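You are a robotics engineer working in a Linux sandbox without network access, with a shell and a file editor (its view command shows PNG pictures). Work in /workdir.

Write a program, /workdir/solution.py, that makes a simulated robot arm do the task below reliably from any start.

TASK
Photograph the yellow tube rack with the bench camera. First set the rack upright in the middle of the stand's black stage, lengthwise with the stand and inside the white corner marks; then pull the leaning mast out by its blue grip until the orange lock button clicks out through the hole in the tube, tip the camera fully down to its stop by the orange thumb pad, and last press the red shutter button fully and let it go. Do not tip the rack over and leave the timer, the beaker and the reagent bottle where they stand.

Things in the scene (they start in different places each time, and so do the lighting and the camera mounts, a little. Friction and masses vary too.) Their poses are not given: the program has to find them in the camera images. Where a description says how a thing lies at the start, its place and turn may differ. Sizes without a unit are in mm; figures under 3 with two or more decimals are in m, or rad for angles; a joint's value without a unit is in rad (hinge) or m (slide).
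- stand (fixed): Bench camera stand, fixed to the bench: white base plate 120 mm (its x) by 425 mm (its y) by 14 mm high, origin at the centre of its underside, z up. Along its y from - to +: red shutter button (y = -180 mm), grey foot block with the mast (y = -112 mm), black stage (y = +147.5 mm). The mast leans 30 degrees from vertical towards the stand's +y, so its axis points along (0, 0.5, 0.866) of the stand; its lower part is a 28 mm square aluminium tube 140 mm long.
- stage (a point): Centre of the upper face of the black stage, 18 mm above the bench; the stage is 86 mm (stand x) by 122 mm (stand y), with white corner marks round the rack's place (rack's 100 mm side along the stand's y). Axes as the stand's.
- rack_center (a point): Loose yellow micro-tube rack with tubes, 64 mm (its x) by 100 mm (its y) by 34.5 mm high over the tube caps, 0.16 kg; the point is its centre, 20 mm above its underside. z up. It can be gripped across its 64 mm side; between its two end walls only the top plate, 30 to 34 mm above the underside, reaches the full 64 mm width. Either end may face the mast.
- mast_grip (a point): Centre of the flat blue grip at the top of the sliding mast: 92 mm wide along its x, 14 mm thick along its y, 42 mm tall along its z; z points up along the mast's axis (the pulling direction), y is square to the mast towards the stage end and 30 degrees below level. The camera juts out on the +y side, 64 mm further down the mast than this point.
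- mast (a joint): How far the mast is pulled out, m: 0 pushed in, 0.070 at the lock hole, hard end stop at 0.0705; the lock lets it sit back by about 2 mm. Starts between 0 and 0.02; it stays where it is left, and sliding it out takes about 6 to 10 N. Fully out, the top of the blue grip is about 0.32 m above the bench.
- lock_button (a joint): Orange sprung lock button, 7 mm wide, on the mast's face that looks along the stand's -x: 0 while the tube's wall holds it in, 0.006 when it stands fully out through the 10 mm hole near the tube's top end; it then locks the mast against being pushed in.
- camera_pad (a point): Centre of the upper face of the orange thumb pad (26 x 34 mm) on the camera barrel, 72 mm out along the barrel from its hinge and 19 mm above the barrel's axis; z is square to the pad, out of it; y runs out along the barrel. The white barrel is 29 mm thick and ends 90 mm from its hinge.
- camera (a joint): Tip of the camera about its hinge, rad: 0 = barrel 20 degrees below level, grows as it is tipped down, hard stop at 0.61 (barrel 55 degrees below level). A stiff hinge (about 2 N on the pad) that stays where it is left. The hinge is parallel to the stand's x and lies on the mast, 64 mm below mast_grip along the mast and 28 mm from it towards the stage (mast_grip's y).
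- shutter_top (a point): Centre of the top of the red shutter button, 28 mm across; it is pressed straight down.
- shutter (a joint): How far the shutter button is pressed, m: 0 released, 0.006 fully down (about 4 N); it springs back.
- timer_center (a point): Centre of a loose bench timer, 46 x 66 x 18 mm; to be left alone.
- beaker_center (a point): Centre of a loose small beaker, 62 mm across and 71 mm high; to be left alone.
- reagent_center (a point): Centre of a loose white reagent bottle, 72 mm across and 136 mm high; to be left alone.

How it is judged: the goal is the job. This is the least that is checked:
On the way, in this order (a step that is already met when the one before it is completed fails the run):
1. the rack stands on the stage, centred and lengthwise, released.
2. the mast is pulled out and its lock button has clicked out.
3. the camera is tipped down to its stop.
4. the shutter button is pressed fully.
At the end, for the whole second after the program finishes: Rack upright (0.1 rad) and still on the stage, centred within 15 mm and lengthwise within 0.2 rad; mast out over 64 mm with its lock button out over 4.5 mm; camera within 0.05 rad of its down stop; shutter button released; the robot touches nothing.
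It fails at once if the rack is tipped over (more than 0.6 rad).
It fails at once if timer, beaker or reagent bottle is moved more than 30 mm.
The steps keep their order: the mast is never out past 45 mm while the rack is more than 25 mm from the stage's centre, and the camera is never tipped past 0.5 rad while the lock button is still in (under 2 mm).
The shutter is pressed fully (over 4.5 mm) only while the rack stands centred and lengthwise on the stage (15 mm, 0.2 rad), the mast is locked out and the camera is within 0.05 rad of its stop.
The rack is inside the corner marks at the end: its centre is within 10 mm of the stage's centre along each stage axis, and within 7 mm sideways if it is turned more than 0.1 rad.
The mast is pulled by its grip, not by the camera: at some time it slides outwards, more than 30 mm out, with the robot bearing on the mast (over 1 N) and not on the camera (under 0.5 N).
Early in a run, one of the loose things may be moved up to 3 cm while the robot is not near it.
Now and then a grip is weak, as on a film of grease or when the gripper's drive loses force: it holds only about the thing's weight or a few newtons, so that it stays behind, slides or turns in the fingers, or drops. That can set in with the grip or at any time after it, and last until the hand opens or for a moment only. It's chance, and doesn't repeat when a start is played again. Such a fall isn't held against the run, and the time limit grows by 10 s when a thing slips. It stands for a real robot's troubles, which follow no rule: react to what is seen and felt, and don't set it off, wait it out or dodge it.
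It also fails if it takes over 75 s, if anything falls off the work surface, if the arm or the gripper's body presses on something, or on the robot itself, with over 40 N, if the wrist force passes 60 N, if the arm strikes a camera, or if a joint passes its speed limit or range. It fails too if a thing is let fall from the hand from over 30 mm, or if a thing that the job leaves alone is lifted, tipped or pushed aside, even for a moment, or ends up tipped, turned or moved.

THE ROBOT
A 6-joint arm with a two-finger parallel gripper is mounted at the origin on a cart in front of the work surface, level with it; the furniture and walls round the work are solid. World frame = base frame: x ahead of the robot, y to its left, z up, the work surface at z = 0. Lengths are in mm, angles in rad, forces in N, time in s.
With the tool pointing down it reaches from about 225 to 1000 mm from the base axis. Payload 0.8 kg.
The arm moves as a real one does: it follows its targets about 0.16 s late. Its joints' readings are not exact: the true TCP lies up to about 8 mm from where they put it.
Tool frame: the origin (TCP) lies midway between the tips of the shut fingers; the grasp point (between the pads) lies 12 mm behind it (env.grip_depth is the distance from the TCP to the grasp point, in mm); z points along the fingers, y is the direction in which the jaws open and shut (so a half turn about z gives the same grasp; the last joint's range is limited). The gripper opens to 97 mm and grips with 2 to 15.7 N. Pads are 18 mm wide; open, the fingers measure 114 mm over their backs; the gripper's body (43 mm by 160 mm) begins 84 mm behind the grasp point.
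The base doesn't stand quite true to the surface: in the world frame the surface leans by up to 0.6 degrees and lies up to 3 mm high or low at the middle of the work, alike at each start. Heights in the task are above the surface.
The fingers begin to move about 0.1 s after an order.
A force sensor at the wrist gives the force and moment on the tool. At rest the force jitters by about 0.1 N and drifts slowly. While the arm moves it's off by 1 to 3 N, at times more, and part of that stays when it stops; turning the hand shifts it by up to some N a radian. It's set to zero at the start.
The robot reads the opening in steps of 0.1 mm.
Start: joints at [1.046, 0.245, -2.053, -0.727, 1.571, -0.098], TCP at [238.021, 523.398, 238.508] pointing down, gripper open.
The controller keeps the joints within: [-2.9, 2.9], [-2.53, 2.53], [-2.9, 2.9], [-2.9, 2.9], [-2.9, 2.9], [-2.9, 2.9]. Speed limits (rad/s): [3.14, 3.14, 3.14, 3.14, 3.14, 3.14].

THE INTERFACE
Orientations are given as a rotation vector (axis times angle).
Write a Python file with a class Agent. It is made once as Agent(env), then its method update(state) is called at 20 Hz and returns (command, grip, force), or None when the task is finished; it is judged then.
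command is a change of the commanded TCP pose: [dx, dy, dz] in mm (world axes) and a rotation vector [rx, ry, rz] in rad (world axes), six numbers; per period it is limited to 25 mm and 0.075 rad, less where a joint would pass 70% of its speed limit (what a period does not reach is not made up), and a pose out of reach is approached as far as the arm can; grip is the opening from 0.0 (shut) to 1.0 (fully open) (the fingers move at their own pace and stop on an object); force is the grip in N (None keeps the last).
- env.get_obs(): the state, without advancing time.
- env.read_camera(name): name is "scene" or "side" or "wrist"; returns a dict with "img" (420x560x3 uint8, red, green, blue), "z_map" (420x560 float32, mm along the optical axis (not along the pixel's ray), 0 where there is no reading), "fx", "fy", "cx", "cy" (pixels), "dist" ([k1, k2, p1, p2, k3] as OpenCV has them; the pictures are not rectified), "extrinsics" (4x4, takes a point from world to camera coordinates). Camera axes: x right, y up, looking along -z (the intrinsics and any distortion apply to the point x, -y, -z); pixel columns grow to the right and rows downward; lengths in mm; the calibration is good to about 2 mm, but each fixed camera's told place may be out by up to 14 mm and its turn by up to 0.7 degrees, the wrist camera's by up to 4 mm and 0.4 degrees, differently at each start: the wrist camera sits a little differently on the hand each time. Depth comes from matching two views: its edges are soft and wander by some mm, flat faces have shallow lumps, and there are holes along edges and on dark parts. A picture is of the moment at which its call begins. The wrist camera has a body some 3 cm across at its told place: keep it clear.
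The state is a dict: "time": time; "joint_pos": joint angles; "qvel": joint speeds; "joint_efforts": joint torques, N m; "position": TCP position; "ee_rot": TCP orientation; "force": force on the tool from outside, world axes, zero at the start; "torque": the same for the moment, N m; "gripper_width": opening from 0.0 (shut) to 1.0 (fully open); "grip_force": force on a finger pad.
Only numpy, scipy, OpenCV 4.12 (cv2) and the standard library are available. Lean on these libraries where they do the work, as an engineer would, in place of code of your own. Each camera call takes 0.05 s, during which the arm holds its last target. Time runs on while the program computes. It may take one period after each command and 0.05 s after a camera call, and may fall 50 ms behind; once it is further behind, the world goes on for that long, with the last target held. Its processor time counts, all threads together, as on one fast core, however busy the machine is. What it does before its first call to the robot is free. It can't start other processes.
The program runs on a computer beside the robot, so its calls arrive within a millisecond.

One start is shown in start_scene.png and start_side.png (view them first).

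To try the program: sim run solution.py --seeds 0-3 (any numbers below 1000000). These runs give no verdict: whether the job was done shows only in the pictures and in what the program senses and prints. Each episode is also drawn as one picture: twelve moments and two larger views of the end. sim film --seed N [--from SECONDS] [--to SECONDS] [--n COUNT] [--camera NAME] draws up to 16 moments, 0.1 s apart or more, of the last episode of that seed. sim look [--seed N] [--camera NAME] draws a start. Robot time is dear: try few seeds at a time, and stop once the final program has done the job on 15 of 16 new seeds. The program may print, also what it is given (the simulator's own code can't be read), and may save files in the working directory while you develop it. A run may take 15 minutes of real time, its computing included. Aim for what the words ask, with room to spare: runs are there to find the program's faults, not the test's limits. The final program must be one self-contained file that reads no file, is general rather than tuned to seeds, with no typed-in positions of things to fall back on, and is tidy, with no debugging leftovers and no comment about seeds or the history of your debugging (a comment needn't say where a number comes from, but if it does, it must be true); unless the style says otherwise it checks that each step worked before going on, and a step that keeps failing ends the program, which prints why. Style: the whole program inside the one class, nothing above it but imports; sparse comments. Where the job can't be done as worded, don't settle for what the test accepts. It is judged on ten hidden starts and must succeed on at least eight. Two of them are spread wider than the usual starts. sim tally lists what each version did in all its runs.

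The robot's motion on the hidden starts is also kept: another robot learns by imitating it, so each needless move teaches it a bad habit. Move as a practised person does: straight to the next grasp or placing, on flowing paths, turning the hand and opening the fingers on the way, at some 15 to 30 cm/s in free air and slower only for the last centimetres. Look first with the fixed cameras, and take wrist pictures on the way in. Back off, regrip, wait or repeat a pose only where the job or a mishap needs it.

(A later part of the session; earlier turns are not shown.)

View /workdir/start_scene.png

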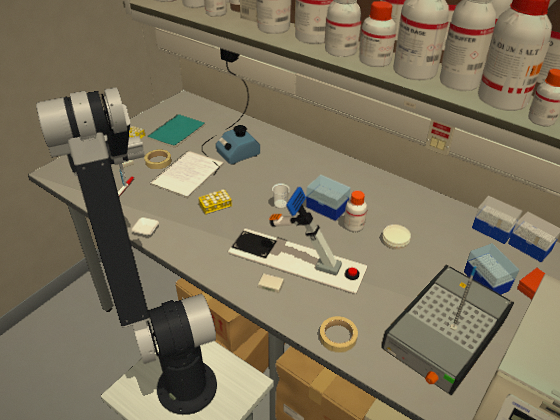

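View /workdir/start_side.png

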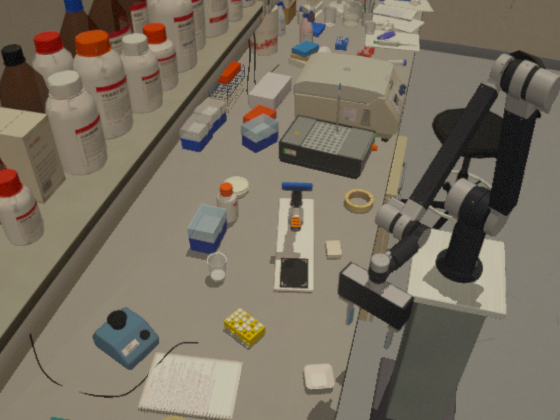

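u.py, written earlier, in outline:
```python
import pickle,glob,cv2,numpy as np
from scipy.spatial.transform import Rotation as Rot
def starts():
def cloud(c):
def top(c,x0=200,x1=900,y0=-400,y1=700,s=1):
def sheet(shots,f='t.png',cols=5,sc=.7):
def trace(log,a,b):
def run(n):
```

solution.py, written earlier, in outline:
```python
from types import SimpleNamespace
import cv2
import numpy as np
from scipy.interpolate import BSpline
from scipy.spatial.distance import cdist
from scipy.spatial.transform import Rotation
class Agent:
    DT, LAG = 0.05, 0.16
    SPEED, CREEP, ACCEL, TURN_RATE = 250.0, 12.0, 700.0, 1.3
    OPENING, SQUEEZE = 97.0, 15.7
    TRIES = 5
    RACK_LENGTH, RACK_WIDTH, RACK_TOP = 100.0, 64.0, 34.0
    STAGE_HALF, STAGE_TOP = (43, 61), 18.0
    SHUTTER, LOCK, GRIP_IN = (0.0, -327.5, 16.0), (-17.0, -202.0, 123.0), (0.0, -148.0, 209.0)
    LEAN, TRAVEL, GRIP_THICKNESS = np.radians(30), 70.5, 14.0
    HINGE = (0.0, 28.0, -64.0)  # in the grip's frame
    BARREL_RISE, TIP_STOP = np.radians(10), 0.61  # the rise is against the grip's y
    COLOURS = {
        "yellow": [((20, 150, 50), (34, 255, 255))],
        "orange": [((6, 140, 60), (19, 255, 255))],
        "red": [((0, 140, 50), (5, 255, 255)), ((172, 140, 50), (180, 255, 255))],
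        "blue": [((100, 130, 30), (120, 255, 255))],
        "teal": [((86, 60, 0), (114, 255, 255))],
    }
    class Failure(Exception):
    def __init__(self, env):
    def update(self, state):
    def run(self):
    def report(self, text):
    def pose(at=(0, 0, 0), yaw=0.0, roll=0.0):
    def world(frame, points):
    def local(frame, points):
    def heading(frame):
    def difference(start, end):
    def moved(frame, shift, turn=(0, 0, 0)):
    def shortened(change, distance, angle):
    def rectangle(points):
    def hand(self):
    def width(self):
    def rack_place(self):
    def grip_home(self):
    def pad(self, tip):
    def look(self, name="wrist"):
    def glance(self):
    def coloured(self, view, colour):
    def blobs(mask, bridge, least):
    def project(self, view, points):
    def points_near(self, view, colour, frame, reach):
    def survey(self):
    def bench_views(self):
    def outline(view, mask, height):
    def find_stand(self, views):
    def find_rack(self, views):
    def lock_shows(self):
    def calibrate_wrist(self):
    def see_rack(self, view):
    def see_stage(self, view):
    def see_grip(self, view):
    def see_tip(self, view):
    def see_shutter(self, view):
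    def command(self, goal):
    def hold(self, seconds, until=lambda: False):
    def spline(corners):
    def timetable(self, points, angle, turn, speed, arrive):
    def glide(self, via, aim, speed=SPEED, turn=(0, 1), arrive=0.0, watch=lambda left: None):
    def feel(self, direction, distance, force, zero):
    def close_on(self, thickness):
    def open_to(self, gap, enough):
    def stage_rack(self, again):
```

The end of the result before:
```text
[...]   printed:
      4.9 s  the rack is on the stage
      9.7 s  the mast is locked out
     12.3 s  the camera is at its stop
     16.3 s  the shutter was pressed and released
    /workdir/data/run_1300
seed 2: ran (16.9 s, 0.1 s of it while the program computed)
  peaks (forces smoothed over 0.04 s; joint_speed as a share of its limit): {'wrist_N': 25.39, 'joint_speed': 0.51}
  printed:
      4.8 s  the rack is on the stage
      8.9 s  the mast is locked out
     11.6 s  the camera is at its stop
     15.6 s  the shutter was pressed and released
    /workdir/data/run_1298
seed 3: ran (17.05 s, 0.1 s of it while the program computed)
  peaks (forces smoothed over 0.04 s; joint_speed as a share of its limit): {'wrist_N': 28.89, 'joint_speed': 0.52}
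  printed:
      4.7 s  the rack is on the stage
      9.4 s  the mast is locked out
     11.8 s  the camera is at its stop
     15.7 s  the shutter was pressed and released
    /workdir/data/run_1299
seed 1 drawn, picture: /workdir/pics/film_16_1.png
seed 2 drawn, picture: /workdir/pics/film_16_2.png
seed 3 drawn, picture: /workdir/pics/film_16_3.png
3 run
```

```bash
cd /workdir; python3 - <<'E'
from u import *
R=[run(n) for n in(1300,1298,1299)]
plot([r['log'] for r in R])
for r in R:
    print('=====',r['me'],'max cpu',max(l['cpu'] for l in r['log'][1:]));print('\n'.join(r['ev']))
trace(R[0]['log'],7.0,10.1)
E
```

View /workdir/t.png

View /workdir/pics/film_16_3.png

```text
===== [-1.21 -3.23 -0.42] max cpu 0.02545430999999998
1.01 rack False [248.56 -24.56 -18.  ] yaw 0.507 [0. 0. 1.] hand [-114.45  153.99  179.07]
1.26 rack False [248.56 -24.56 -18.  ] yaw 0.507 [0. 0. 1.] hand [-108.56   84.76  161.67]
1.51 rack True [248.72 -28.35 -10.01] yaw 0.603 [-0.01  0.    1.  ] hand [-76.28  35.53 125.62]
1.76 rack True [247.9  -29.07 -10.28] yaw 0.598 [-0.01  0.    1.  ] hand [-33.52  10.57  85.59]
1.76 stage [533.93  92.29  24.02]
2.61 rack True [252.25 -27.54 -17.02] yaw 0.604 [-0.01 -0.    1.  ] hand [ -0.35   0.07 -17.44]
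2.86 rack True [251.52 -25.97 -15.46] yaw 0.605 [-0.  0.  1.] hand [ -0.16   0.06 -17.4 ]
3.11 rack True [239.38 -30.22  20.37] yaw 0.579 [-0.02 -0.01  1.  ] hand [ -0.29   0.06 -17.44]
3.36 rack True [189.75 -21.94  30.06] yaw 0.405 [-0.01 -0.    1.  ] hand [ -0.31   0.08 -17.43]
3.61 rack True [127.88 -15.34  31.1 ] yaw 0.167 [-0.01  0.    1.  ] hand [ -0.34   0.08 -17.44]
3.86 rack True [64.44 -8.48 30.59] yaw 0.022 [-0.01  0.    1.  ] hand [ -0.29   0.07 -17.44]
3.86 stage [533.03  96.19  23.56]
4.11 rack True [10.68 -4.39 29.21] yaw 0.003 [-0.02  0.    1.  ] hand [ -0.07   0.05 -17.44]
4.71 feel True went 16.9
4.91 stage [532.73  93.04  23.19]
4.91 rack True [ 3.23 -1.72  0.01] yaw 0.004 [-0.01  0.    1.  ] hand [ -0.42   0.2  -18.21]
4.91 ## the rack is on the stage
5.96 grip False [-0.  0. 10.] hand [-117.66   82.41  -28.44]
6.21 grip False [-0.  0. 10.] hand [-81.33  94.33  19.31]
6.46 grip True [ 0.64  2.59 17.32] hand [-38.24  78.61  50.07]
6.71 grip False [ 0.64  2.59 17.32] hand [-7.19 42.22 66.23]
6.96 grip True [-1.32  0.82 17.3 ] hand [-4.55  3.74 37.1 ]
7.51 grip True [-1.06  0.81 17.02] hand [ -0.74   0.35 -11.46]
7.76 grip True [-0.78  0.86 16.56] hand [ -0.37   0.33 -11.5 ]
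8.01 grip True [-0.9   0.77 26.78] hand [ -0.33   0.39 -11.43]
8.26 grip True [-1.19  0.79 47.77] hand [ -0.46   0.33 -11.44]
9.51 lock True
9.71 grip True [-1.13  0.72 72.81] hand [  0.04   0.69 -10.51]
9.71 ## the mast is locked out
9.76 grip True [-1.36  0.69 72.8 ] hand [-0.36  0.81 -9.02]
9.76 tip 0.03
10.01 grip True [-1.51  0.73 72.91] hand [-2.17  0.79  4.37]
10.01 tip 0.03
10.26 grip True [-1.66  1.02 72.99] hand [-1.25  9.77 35.33]
10.26 tip 0.029
10.51 grip True [-2.05  2.46 72.83] hand [-4.97 45.17 53.35]
10.51 tip 0.026
12.26 feel True went 12.3
12.31 tip 0.637
12.31 ## the camera is at its stop
13.86 shutter True [  -0.74 -327.32   17.83]
14.11 shutter True [  -1.54 -328.18   18.13]
14.36 shutter True [  -1.52 -328.7    17.94]
14.61 shutter True [  -1.17 -329.01   17.61]
15.61 feel True went 6.7
16.26 shutter True [  -0.57 -328.82   17.52]
16.26 ## the shutter was pressed and released
===== [-2.4   0.07  0.52] max cpu 0.03098066300000002
0.85 rack True [ 73.89 211.83 -10.03] yaw -1.052 [-0.   -0.01  1.  ] hand [-18.31 179.15 176.29]
1.10 rack True [ 73.37 211.1  -10.2 ] yaw -1.064 [-0.   -0.01  1.  ] hand [ 12.21 122.5  158.39]
1.35 rack True [ 85.64 198.06 -10.2 ] yaw -1.060 [-0.   -0.01  1.  ] hand [ 38.02  63.32 134.38]
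1.35 stage [629.13 215.06  26.75]
1.60 rack True [100.29 201.49 -19.28] yaw -1.057 [-0.   -0.01  1.  ] hand [23.54 18.46 88.8 ]
2.40 rack True [100.59 201.57 -20.2 ] yaw -1.049 [-0.01 -0.01  1.  ] hand [  0.13   0.07 -17.11]
2.65 rack True [ 99.56 202.48 -18.54] yaw -1.061 [ 0. -0.  1.] hand [  0.27  -0.03 -17.09]
2.90 rack True [ 95.3  191.32  15.73] yaw -0.986 [-0.   -0.01  1.  ] hand [  0.26  -0.06 -17.1 ]
2.90 stage [627.21 220.56  25.72]
3.15 rack True [ 77.01 159.3   29.59] yaw -0.750 [-0.   -0.01  1.  ] hand [  0.27  -0.05 -17.1 ]
3.15 stage [628.19 220.36  25.74]
3.40 rack True [ 63.44 126.01  35.43] yaw -0.469 [-0.01 -0.01  1.  ] hand [  0.52   0.   -17.08]
3.40 stage [628.19 220.36  25.7 ]
3.65 rack True [45.23 88.89 35.45] yaw -0.177 [-0.   -0.01  1.  ] hand [  0.45   0.02 -17.09]
3.65 stage [627.98 219.38  25.71]
3.90 rack True [15.31 25.99 33.66] yaw -0.016 [-0.   -0.01  1.  ] hand [  0.47   0.03 -17.09]
3.90 stage [627.78 218.4   25.93]
4.60 feel True went 15.6
4.80 stage [627.78 218.4   25.56]
4.80 rack True [ 0.86  0.13 -0.61] yaw 0.009 [-0.01 -0.    1.  ] hand [  0.17  -0.68 -17.13]
4.80 ## the rack is on the stage
5.85 grip False [ 0.  0. 10.] hand [-120.19   76.66  -25.77]
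6.10 grip False [ 0.  0. 10.] hand [-85.23  88.79  22.28]
6.35 grip False [ 0.  0. 10.] hand [-44.71  78.07  60.32]
6.60 grip False [ 0.  0. 10.] hand [-11.68  42.06  75.  ]
6.85 grip True [1.11 0.46 7.07] hand [-4.39  3.08 43.47]
7.40 grip True [0.7  0.33 6.83] hand [-1.36  0.34 -9.49]
7.65 grip True [0.35 0.28 6.25] hand [-1.65  0.38 -9.49]
7.90 grip True [ 0.28  0.29 11.97] hand [-1.57  0.36 -9.42]
8.15 grip True [ 0.17  0.17 31.22] hand [-1.53  0.32 -9.38]
8.40 grip True [ 0.06  0.04 51.33] hand [-1.5   0.31 -9.41]
8.75 lock True
8.95 grip True [-0.22 -0.13 70.52] hand [-1.7   0.63 -6.9 ]
8.95 ## the mast is locked out
9.00 grip True [ 0.13  0.   70.53] hand [-2.24  0.72 -3.98]
9.00 tip 0.058
9.25 grip True [-0.17 -0.02 70.55] hand [-1.55  1.74  5.98]
9.25 tip 0.058
9.50 grip True [ 0.07  0.22 70.67] hand [-0.44  8.98 37.78]
9.50 tip 0.058
9.75 grip True [-0.32  2.11 70.6 ] hand [-0.79 48.51 49.13]
9.75 tip 0.055
11.50 feel True went 13.4
11.55 tip 0.63
11.55 ## the camera is at its stop
13.10 shutter True [   0.81 -327.75   16.16]
13.35 shutter True [   1.19 -328.75   16.29]
13.60 shutter True [   1.45 -329.7    15.68]
13.85 shutter True [   1.54 -329.74   15.33]
14.85 feel True went 8.2
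15.55 shutter True [   1.96 -329.53   15.05]
15.55 ## the shutter was pressed and released
===== [ 0.58 -0.33 -1.45] max cpu 0.030961373999999986
0.95 rack True [284.01  81.23  -9.4 ] yaw 0.925 [-0.01 -0.    1.  ] hand [-50.98 181.55 169.38]
1.20 rack True [284.19  80.94  -8.88] yaw 0.946 [-0.    0.01  1.  ] hand [-74.   120.68 155.36]
1.45 rack True [283.97  80.77  -8.79] yaw 0.947 [-0.02 -0.    1.  ] hand [-69.89  63.77 139.54]
1.70 rack True [283.28  79.85  -9.  ] yaw 0.940 [-0.01  0.    1.  ] hand [-44.17  19.95 109.48]
1.95 rack True [282.73  79.18  -9.37] yaw 0.929 [-0.01 -0.    1.  ] hand [-11.06   3.1   51.2 ]
2.60 rack True [283.33  78.8   -9.69] yaw 0.940 [-0.01 -0.    1.  ] hand [ -0.3    0.04 -17.7 ]
2.85 rack True [281.89  79.63  -8.69] yaw 0.933 [-0.  0.  1.] hand [ -0.39  -0.03 -17.67]
3.10 rack True [266.52  71.16  23.15] yaw 0.908 [-0.02 -0.01  1.  ] hand [ -0.08   0.03 -17.7 ]
3.35 rack True [219.62  59.67  30.99] yaw 0.689 [-0.01 -0.    1.  ] hand [ -0.1   -0.06 -17.69]
3.60 rack True [168.2   45.34  31.88] yaw 0.405 [-0.01  0.    1.  ] hand [ -0.12  -0.05 -17.7 ]
3.85 rack True [110.78  28.91  31.89] yaw 0.136 [-0.01  0.    1.  ] hand [ -0.37   0.04 -17.69]
4.10 rack True [38.5   8.46 30.68] yaw 0.007 [-0.01  0.01  1.  ] hand [ -0.34  -0.03 -17.7 ]
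4.45 feel True went 8.4
4.65 stage [614.75 168.45  24.83]
4.65 rack True [ 4.07  2.61 -0.33] yaw 0.003 [-0.01 -0.    1.  ] hand [ -0.32   0.03 -19.06]
4.65 ## the rack is on the stage
5.70 grip False [ 0. -0. 10.] hand [-118.11   80.56  -30.48]
5.95 grip False [ 0. -0. 10.] hand [-82.71  92.57  18.  ]
6.20 grip True [2.2  2.93 1.04] hand [-40.3   80.14  65.84]
6.45 grip False [2.2  2.93 1.04] hand [-7.9  42.76 79.54]
6.70 grip True [0.44 1.42 1.26] hand [-5.06  3.59 41.76]
7.25 grip True [0.05 1.06 1.09] hand [ -1.48   0.21 -11.14]
7.50 grip True [0.37 1.05 1.09] hand [ -1.11   0.23 -11.17]
7.75 grip True [0.07 1.01 7.89] hand [ -1.15   0.22 -11.12]
8.00 grip True [ 0.05  0.9  28.52] hand [ -0.91   0.24 -11.12]
8.25 grip True [-0.2   0.79 49.22] hand [ -0.9    0.25 -11.1 ]
9.20 lock True
9.40 grip True [-0.52  0.61 71.75] hand [-1.3  0.7 -8.4]
9.40 ## the mast is locked out
9.45 grip True [-0.59  0.62 71.78] hand [-2.39  0.6  -5.3 ]
9.45 tip 0.127
9.70 grip True [-0.96  0.82 71.76] hand [-2.77  1.53  6.95]
9.70 tip 0.125
9.95 grip True [-1.15  1.2  71.77] hand [-1.29 13.46 34.15]
9.95 tip 0.125
10.20 grip True [-0.78  2.5  71.46] hand [-0.52 54.14 45.62]
10.20 tip 0.124
11.75 feel True went 12.3
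11.80 tip 0.628
11.80 ## the camera is at its stop
13.35 shutter True [   1.63 -326.2    16.27]
13.60 shutter True [   1.83 -327.41   16.26]
13.85 shutter True [   2.05 -328.17   16.41]
14.10 shutter True [   2.22 -328.45   16.28]
15.05 feel True went 6.6
15.70 shutter True [   2.55 -328.73   16.23]
15.70 ## the shutter was pressed and released
7.01 [563.11 -32.64 259.3 ] err [-2.28  1.27 28.71] F [-1.58 -0.75  0.47] w 44.0 g 0.0 cpu 0
7.06 [563.76 -36.84 253.25] err [-2.19  0.85 22.18] F [-0.68 -0.41  0.1 ] w 44.0 g 0.0 cpu 0
7.11 [564.41 -40.7  248.18] err [-1.93 -0.02 15.84] F [-0.85 -1.1  -1.37] w 44.0 g 0.0 cpu 0
7.16 [564.54 -43.79 243.88] err [-1.32 -0.51 10.59] F [-1.02 -1.4  -0.78] w 44.0 g 0.0 cpu 0
7.21 [564.55 -45.88 240.88] err [-0.84 -0.78  6.98] F [-1.19 -0.55  0.21] w 44.0 g 0.0 cpu 0
7.26 [564.58 -47.09 239.04] err [-0.59 -0.89  4.79] F [-1.03 -0.14 -0.05] w 40.7 g 0.0 cpu 0
7.31 [564.68 -47.7  238.04] err [-0.55 -0.93  3.62] F [-1.11 -0.09 -0.48] w 34.8 g 0.0 cpu 0
7.36 [564.8  -47.97 237.49] err [-0.6 -0.9  3. ] F [-1.27 -0.19 -0.78] w 27.8 g 0.0 cpu 0
7.41 [564.87 -48.07 237.13] err [-0.64 -0.82  2.63] F [-0.96 -0.   -0.59] w 20.6 g 0.0 cpu 0
7.46 [564.75 -47.57 236.42] err [-0.64 -0.04 -0.22] F [-0.69 -4.1  -1.37] w 14.0 g 15.3 cpu 10
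7.56 [564.82 -47.74 236.08] err [-0.66 -0.03 -2.49] F [-1.4  -1.71 -2.68] w 14.0 g 15.7 cpu 0
7.61 [564.81 -47.75 236.06] err [-0.64 -0.04 -5.01] F [-0.86 -1.66 -1.7 ] w 14.0 g 15.7 cpu 0
7.66 [564.79 -47.76 236.05] err [-0.59 -0.05 -8.14] F [ 0.58 -1.34 -2.58] w 14.0 g 15.7 cpu 0
7.71 [564.7  -47.81 235.98] err [ -0.28  -0.03 -16.96] F [ 9.21  0.51 -2.5 ] w 14.0 g 15.7 cpu 12
7.81 [564.48 -47.39 236.76] err [ -0.03  -0.05 -20.56] F [15.94 -0.43  6.45] w 14.0 g 15.7 cpu 1
7.86 [564.22 -46.52 238.29] err [  0.18  -0.03 -23.29] F [16.27  0.62  7.82] w 14.0 g 15.7 cpu 1
7.91 [563.81 -44.9  241.21] err [  0.37  -0.03 -24.42] F [15.26  0.95  7.08] w 14.0 g 15.7 cpu 0
7.96 [563.3  -42.85 244.89] err [  0.54  -0.05 -29.18] F [15.33 -0.02  6.52] w 14.0 g 15.7 cpu 10
8.06 [562.3  -38.77 252.22] err [  0.79  -0.06 -24.95] F [12.77 -1.27  6.08] w 14.0 g 15.7 cpu 0
8.11 [561.83 -36.98 255.43] err [  1.    -0.04 -24.77] F [13.9   0.36  6.9 ] w 14.0 g 15.7 cpu 1
8.16 [561.32 -34.89 259.19] err [  1.18  -0.02 -23.43] F [13.1   0.74  7.14] w 14.0 g 15.7 cpu 0
8.21 [560.78 -32.72 263.08] err [  1.36  -0.   -21.44] F [11.76 -0.68  7.04] w 14.0 g 15.7 cpu 13
8.31 [559.89 -29.1  269.58] err [  1.59   0.01 -15.77] F [ 9.81 -0.16  5.73] w 14.0 g 15.7 cpu 1
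8.36 [559.59 -27.93 271.69] err [  1.76   0.02 -14.09] F [10.15  0.36  6.6 ] w 14.0 g 15.7 cpu 0
8.41 [559.35 -26.95 273.44] err [  1.91   0.04 -13.17] F [10.42  0.91  6.35] w 14.0 g 15.7 cpu 0
8.46 [559.14 -26.13 274.92] err [  2.06   0.06 -12.07] F [9.67 0.48 6.68] w 14.0 g 15.7 cpu 0
8.51 [558.98 -25.47 276.11] err [  2.2    0.09 -11.3 ] F [9.3  0.75 6.52] w 14.0 g 15.7 cpu 0
8.56 [558.84 -24.94 277.07] err [  2.32   0.1  -10.8 ] F [8.73 0.53 6.47] w 14.0 g 15.7 cpu 0
8.61 [558.73 -24.52 277.81] err [  2.45   0.12 -10.55] F [8.65 0.42 6.47] w 14.0 g 15.7 cpu 0
8.66 [558.65 -24.19 278.4 ] err [  2.56   0.14 -10.47] F [7.99 0.66 6.54] w 14.0 g 15.7 cpu 0
8.71 [558.58 -23.92 278.91] err [  2.66   0.16 -10.49] F [7.87 0.96 6.66] w 14.0 g 15.7 cpu 0
8.76 [558.51 -23.66 279.37] err [  2.77   0.19 -10.56] F [7.7  0.96 6.19] w 14.0 g 15.7 cpu 0
8.81 [558.45 -23.4  279.82] err [  2.87   0.21 -10.63] F [7.36 0.97 6.26] w 14.0 g 15.7 cpu 0
8.86 [558.39 -23.15 280.27] err [  2.96   0.24 -10.72] F [6.71 1.25 6.26] w 14.0 g 15.7 cpu 0
8.91 [558.32 -22.9  280.72] err [  3.04   0.26 -10.8 ] F [6.13 0.88 6.41] w 14.0 g 15.7 cpu 0
8.96 [558.26 -22.66 281.15] err [  3.13   0.29 -10.9 ] F [6.11 0.92 6.25] w 14.0 g 15.7 cpu 0
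9.01 [558.2  -22.42 281.6 ] err [  3.2    0.31 -10.99] F [5.63 0.79 6.26] w 14.0 g 15.7 cpu 0
9.06 [558.14 -22.17 282.05] err [  3.28   0.33 -11.08] F [5.81 1.05 6.48] w 14.0 g 15.7 cpu 0
9.11 [558.08 -21.92 282.49] err [  3.35   0.36 -11.17] F [5.23 1.2  6.01] w 14.0 g 15.7 cpu 1
9.16 [558.01 -21.67 282.93] err [  3.42   0.38 -11.26] F [4.83 1.1  5.2 ] w 14.0 g 15.7 cpu 0
9.21 [557.94 -21.39 283.45] err [  3.49   0.41 -11.26] F [4.05 1.14 4.68] w 14.0 g 15.7 cpu 0
9.26 [557.87 -21.1  283.96] err [  3.54   0.44 -11.28] F [3.89 0.93 4.72] w 14.0 g 15.7 cpu 0
9.31 [557.8  -20.83 284.45] err [  3.6    0.46 -11.31] F [3.66 0.74 4.92] w 14.0 g 15.7 cpu 1
9.36 [557.71 -20.58 284.88] err [  3.7    0.49 -11.42] F [5.56 1.36 9.62] w 14.1 g 15.7 cpu 0
9.41 [557.65 -20.57 284.9 ] err [  3.75   0.5  -11.39] F [ 9.69  1.62 13.04] w 14.1 g 15.7 cpu 0
9.46 [557.63 -20.57 284.91] err [  3.76   0.49 -11.38] F [ 9.93  1.48 13.92] w 14.1 g 15.7 cpu 12
9.56 [557.6  -20.58 284.92] err [  3.77   0.49 -11.38] F [10.33  1.62 13.77] w 14.1 g 15.7 cpu 0
9.61 [557.59 -20.58 284.92] err [  3.78   0.5  -11.38] F [10.31  1.51 14.06] w 14.1 g 15.7 cpu 0
9.66 [557.28 -19.94 285.44] err [  3.11   0.68 -15.73] F [-0.99 -0.13  0.11] w 17.2 g 0.0 cpu 24
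9.81 [558.39 -17.33 290.27] err [  0.91   0.01 -15.25] F [-0.47  0.58 -0.87] w 36.3 g 0.0 cpu 1
9.86 [558.58 -16.21 292.07] err [ -0.37  -0.52 -19.78] F [-0.53  0.09 -0.31] w 38.7 g 0.0 cpu 1
9.91 [558.25 -14.5  294.63] err [ -1.34  -1.58 -24.93] F [-0.82 -0.43 -0.02] w 39.5 g 0.0 cpu 1
9.96 [557.58 -12.12 298.36] err [ -2.1   -8.3  -33.26] F [-1.11 -0.56  0.05] w 39.9 g 0.0 cpu 12
10.06 [555.76  -5.7  308.47] err [ -1.71 -14.27 -24.71] F [ 0.08  0.11 -1.26] w 40.0 g 0.0 cpu 0
```

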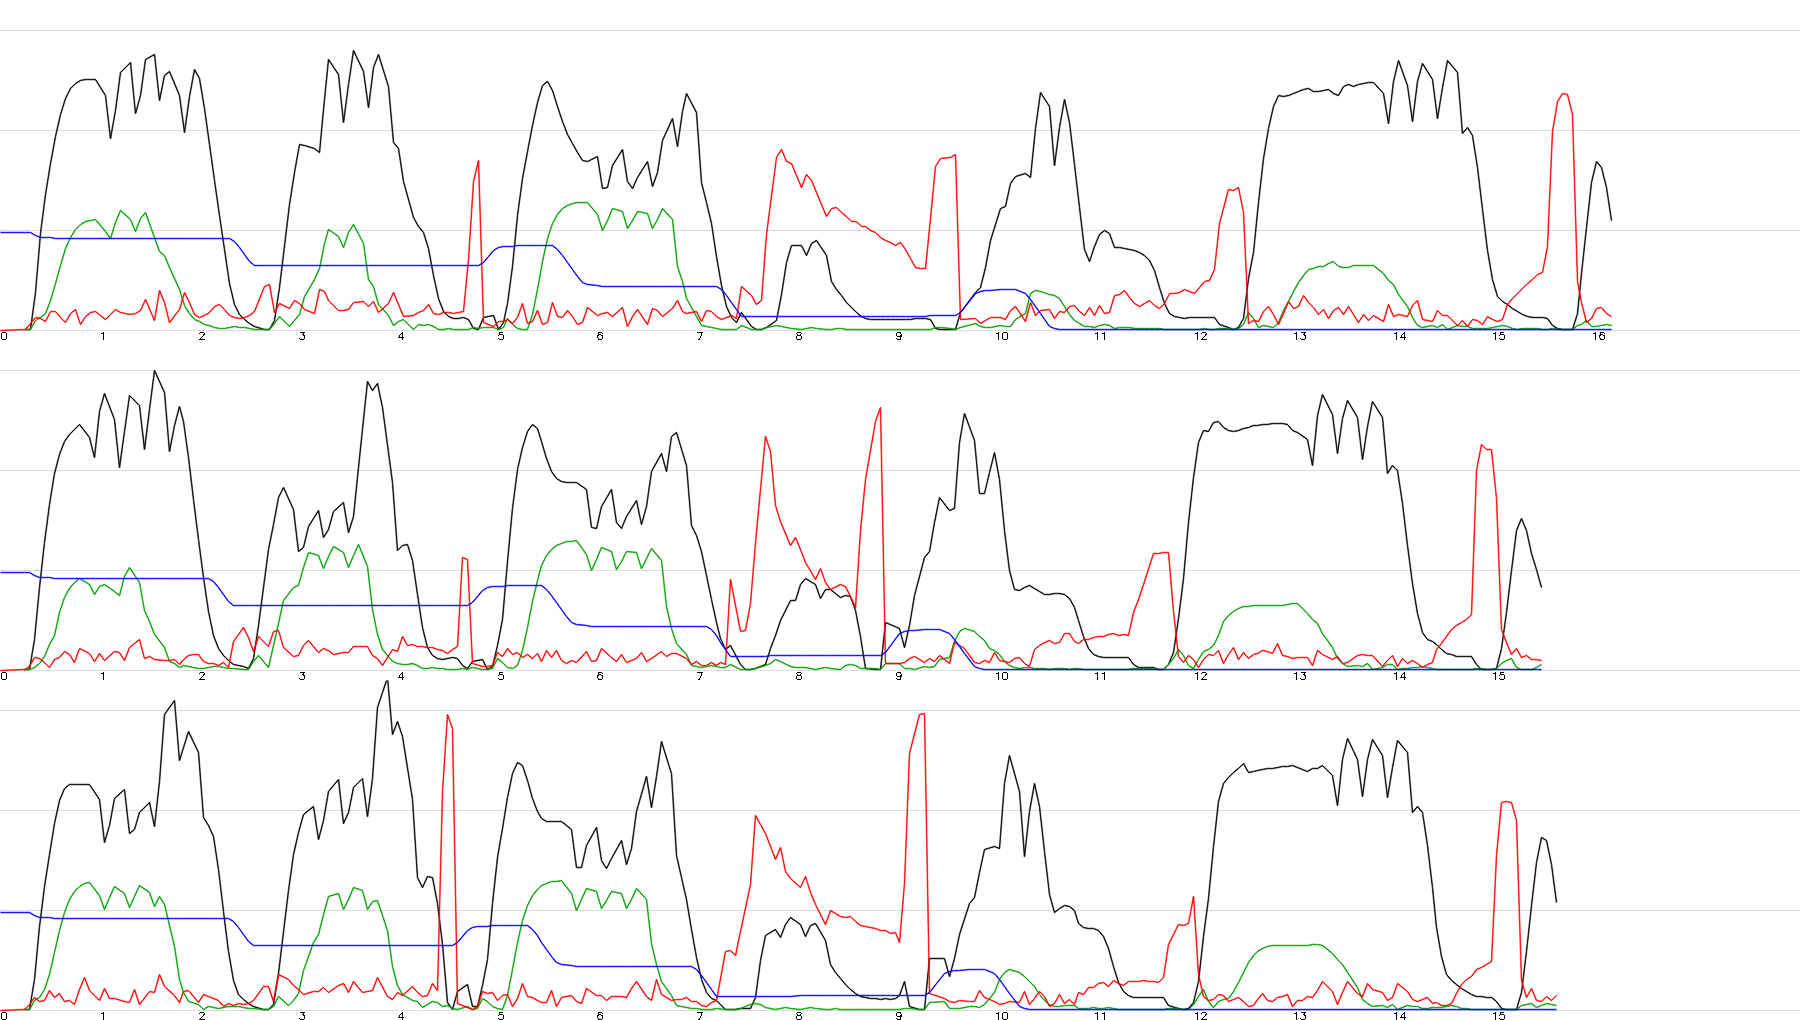

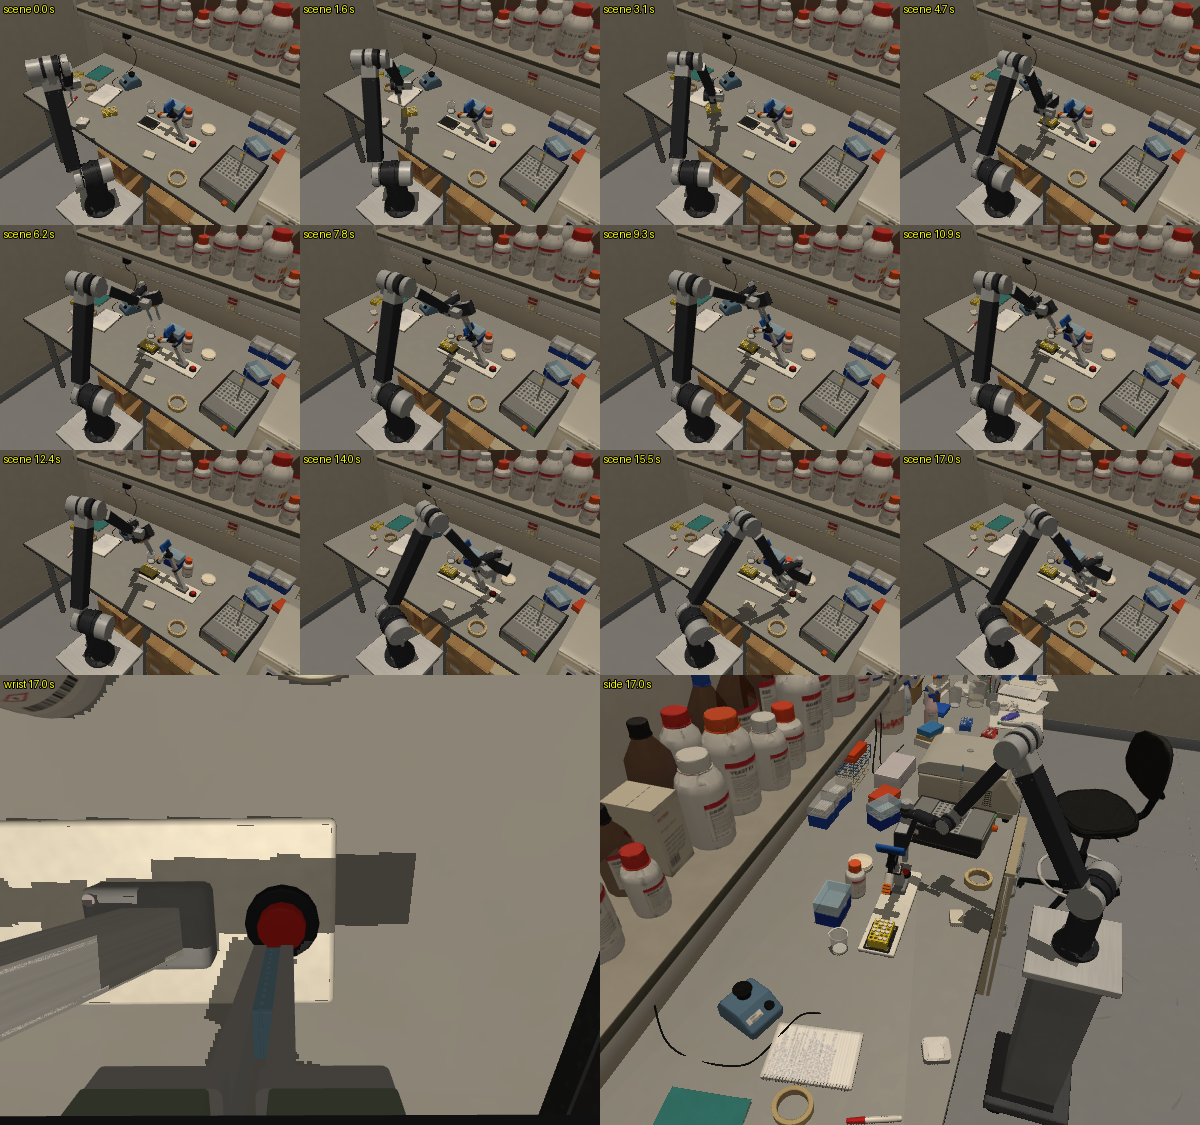

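```bash
cd /workdir; cat > clear.py <<'E'
from u import *
import solution,sys
A=solution.Agent
def box(lo,hi,step=6):
    g=np.stack(np.meshgrid(*[np.linspace(a,b,max(2,int((b-a)/step)+1)) for a,b in zip(lo,hi)]),-1).reshape(-1,3)
    return g[((g==lo)|(g==hi)).any(1)]
BODY=box((-22,-80,-165),(22,80,-90));CAM=box((20,-12,-175),(88,34,-134));WR=box((-45,-45,-300),(45,45,-165),10)
def dbox(T,h,p): return np.linalg.norm(np.maximum(abs(A.local(T,p))-h,0),axis=1).min()
def stand(stage,out,tip):
    g=stage@A.pose(A.GRIP_IN,roll=-A.LEAN)@A.pose((0,0,out))
    b=g@A.pose(A.HINGE,roll=A.BARREL_RISE-tip)
    return dict(grip=(g,(46,7,21)),mast=(g@A.pose((0,0,-150)),(19,19,125)),barrel=(b@A.pose((0,40,2)),(16,52,18)))
def clear(T,w,parts):
    F=np.vstack([box((-9,w/2,-90),(9,w/2+8.5,0)),box((-9,-w/2-8.5,-90),(9,-w/2,0))])
    return {(a,b):dbox(*parts[b],A.world(T,p)) for a,p in(('body',BODY),('cam',CAM),('wrist',WR),('fing',F)) for b in parts}
if __name__=='__main__':
  for n in sys.argv[1:]:
    r=pickle.load(open(f'data/run_{n}.pkl','rb'));ts=[float(e.split()[0]) for e in r['ev'] if '## the' in e and any(k in e for k in('on the stage','locked out','at its stop','released'))]
    out0=[float(e.split('[')[1].split(']')[0].split()[2]) for e in r['ev'] if 'grip True' in e][1]
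    tip0=[float(e.split()[2]) for e in r['ev'] if ' tip 0' in e][0]
    stage=r['log'][-1]['stage'];best={}
    for l in r['log']:
        s=l['st'];t=s['time'];ph=int(np.searchsorted(ts,t));T=A.moved(np.eye(4),s['position'],s['ee_rot'])
        if ph==1 and s['grip_force']>5 and t>ts[0]+1: continue
        c=clear(T,s['gripper_width']*97,stand(stage,out0 if ph<2 else 70,tip0 if ph<3 else .61))
        for k,v in c.items():
            if v<best.get((ph,)+k,(35,))[0]: best[(ph,)+k]=(v,t)
    print(n,'; '.join('%d %s-%s %.0f@%.1f'%(*k,*v) for k,v in best.items()))
E
python3 clear.py 1300 1298 1299; python3 - <<'E'
from u import *
r=run(1298);trace(r['log'],7.3,8.9)
r=run(1299);sheet([s for s in r['shots'] if 1.1<s[1]['time']<5],cols=4)
E
```

View /workdir/t.png

```text
1300 1 body-barrel 35@5.4; 1 fing-barrel 32@5.8; 1 fing-grip 3@7.4; 1 fing-mast 14@7.4; 2 fing-grip 10@9.8; 2 fing-mast 23@9.8; 2 fing-barrel 0@11.2; 2 body-grip 34@12.3; 3 body-grip 18@13.8; 3 fing-barrel 0@12.5; 3 body-mast 15@15.7
1298 1 fing-grip 3@7.3; 1 fing-mast 16@7.3; 2 fing-grip 10@9.3; 2 fing-mast 25@9.1; 2 fing-barrel 0@10.4; 2 body-grip 33@11.5; 3 body-grip 16@13.0; 3 fing-barrel 0@11.6; 3 body-mast 14@15.0
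1299 1 fing-grip 2@7.2; 1 fing-mast 14@7.2; 1 fing-barrel 33@7.2; 2 fing-grip 9@9.8; 2 fing-mast 26@9.5; 2 fing-barrel 0@10.8; 2 body-grip 34@11.8; 3 body-grip 19@13.2; 3 fing-barrel 0@11.8; 3 body-mast 14@15.1
7.30 [599.63  71.62 232.88] err [-1.46 -0.75  4.12] F [-0.18  0.46 -0.27] w 20.6 g 0.0 cpu 0
7.35 [599.59  72.38 231.9 ] err [-1.25  0.32  1.13] F [ 3.16 -8.4  -0.81] w 14.0 g 15.6 cpu 13
7.45 [599.56  72.14 231.4 ] err [-1.27  0.31 -1.3 ] F [ 0.73 -3.27 -1.9 ] w 14.0 g 15.7 cpu 0
7.50 [599.56  72.13 231.4 ] err [-1.26  0.25 -3.8 ] F [ 0.68 -3.48 -1.66] w 14.0 g 15.7 cpu 0
7.55 [599.53  72.12 231.41] err [-1.18  0.15 -6.93] F [ 3.54 -5.25 -2.03] w 14.0 g 15.7 cpu 0
7.60 [599.45  72.09 231.4 ] err [ -0.9   -0.08 -15.7 ] F [ 9.78 -8.17 -1.17] w 14.0 g 15.7 cpu 12
7.70 [599.37  72.29 231.89] err [ -0.67  -0.35 -19.68] F [ 16.28 -15.08   7.26] w 14.0 g 15.7 cpu 0
7.75 [599.44  72.82 232.8 ] err [ -0.5   -0.44 -23.13] F [ 16.35 -12.     8.1 ] w 14.1 g 15.8 cpu 0
7.80 [599.57  73.68 234.31] err [ -0.4   -0.44 -25.89] F [13.16 -6.95  7.07] w 14.1 g 15.8 cpu 0
7.85 [599.75  74.88 236.46] err [ -0.38  -0.41 -32.42] F [11.47 -4.72  8.07] w 14.1 g 15.8 cpu 13
7.95 [600.38  78.2  242.48] err [ -0.26  -0.5  -30.02] F [ 8.81 -4.87  7.26] w 14.1 g 15.9 cpu 0
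8.00 [600.68  79.88 245.51] err [ -0.13  -0.56 -31.05] F [10.11 -4.92  6.93] w 14.2 g 15.9 cpu 0
8.05 [601.08  81.95 249.25] err [ -0.04  -0.63 -31.26] F [ 8.72 -4.89  6.73] w 14.2 g 15.9 cpu 0
8.10 [601.5   84.19 253.25] err [  0.01  -0.63 -34.83] F [ 8.35 -3.04  6.09] w 14.2 g 15.9 cpu 14
8.20 [602.3   88.31 260.67] err [  0.17  -0.76 -29.73] F [ 5.55 -2.02  6.86] w 14.2 g 15.9 cpu 0
8.25 [602.6   90.04 263.77] err [  0.29  -0.82 -29.23] F [ 6.38 -2.81  7.38] w 14.2 g 16.0 cpu 0
8.30 [602.97  91.98 267.25] err [  0.38  -0.88 -27.58] F [ 4.83 -1.91  7.04] w 14.2 g 16.0 cpu 0
8.35 [603.35  93.92 270.74] err [  0.45  -0.94 -25.6 ] F [ 3.94 -1.32  6.94] w 14.2 g 16.0 cpu 12
8.45 [604.04  97.43 277.  ] err [  0.63  -1.05 -19.56] F [2.98 1.16 7.98] w 14.2 g 15.9 cpu 0
8.50 [604.41  99.24 280.22] err [  0.72  -1.09 -16.45] F [1.51 2.01 7.92] w 14.2 g 15.9 cpu 1
8.55 [604.79 101.04 283.42] err [  0.78  -1.14 -13.35] F [0.42 1.74 7.15] w 14.2 g 15.9 cpu 0
8.60 [605.09 102.5  286.02] err [  0.81  -1.16 -10.96] F [-1.02  2.92  5.49] w 14.2 g 15.8 cpu 0
8.65 [605.17 103.3  287.5 ] err [ 0.92 -1.21 -9.27] F [ 5.01  0.16 13.06] w 14.2 g 15.8 cpu 0
8.70 [605.12 103.31 287.54] err [ 0.97 -1.23 -9.25] F [ 9.27 -1.81 16.54] w 14.2 g 15.8 cpu 10
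8.80 [605.06 103.3  287.59] err [ 1.02 -1.27 -9.21] F [13.21 -5.03 20.4 ] w 14.2 g 15.8 cpu 0
8.85 [605.05 103.3  287.6 ] err [ 1.03 -1.28 -9.21] F [14.2  -5.8  21.33] w 14.2 g 15.8 cpu 0
8.90 [605.61 104.73 289.41] err [  0.33  -0.81 -11.88] F [ 0.02 -0.07  0.67] w 17.4 g 0.0 cpu 31
```

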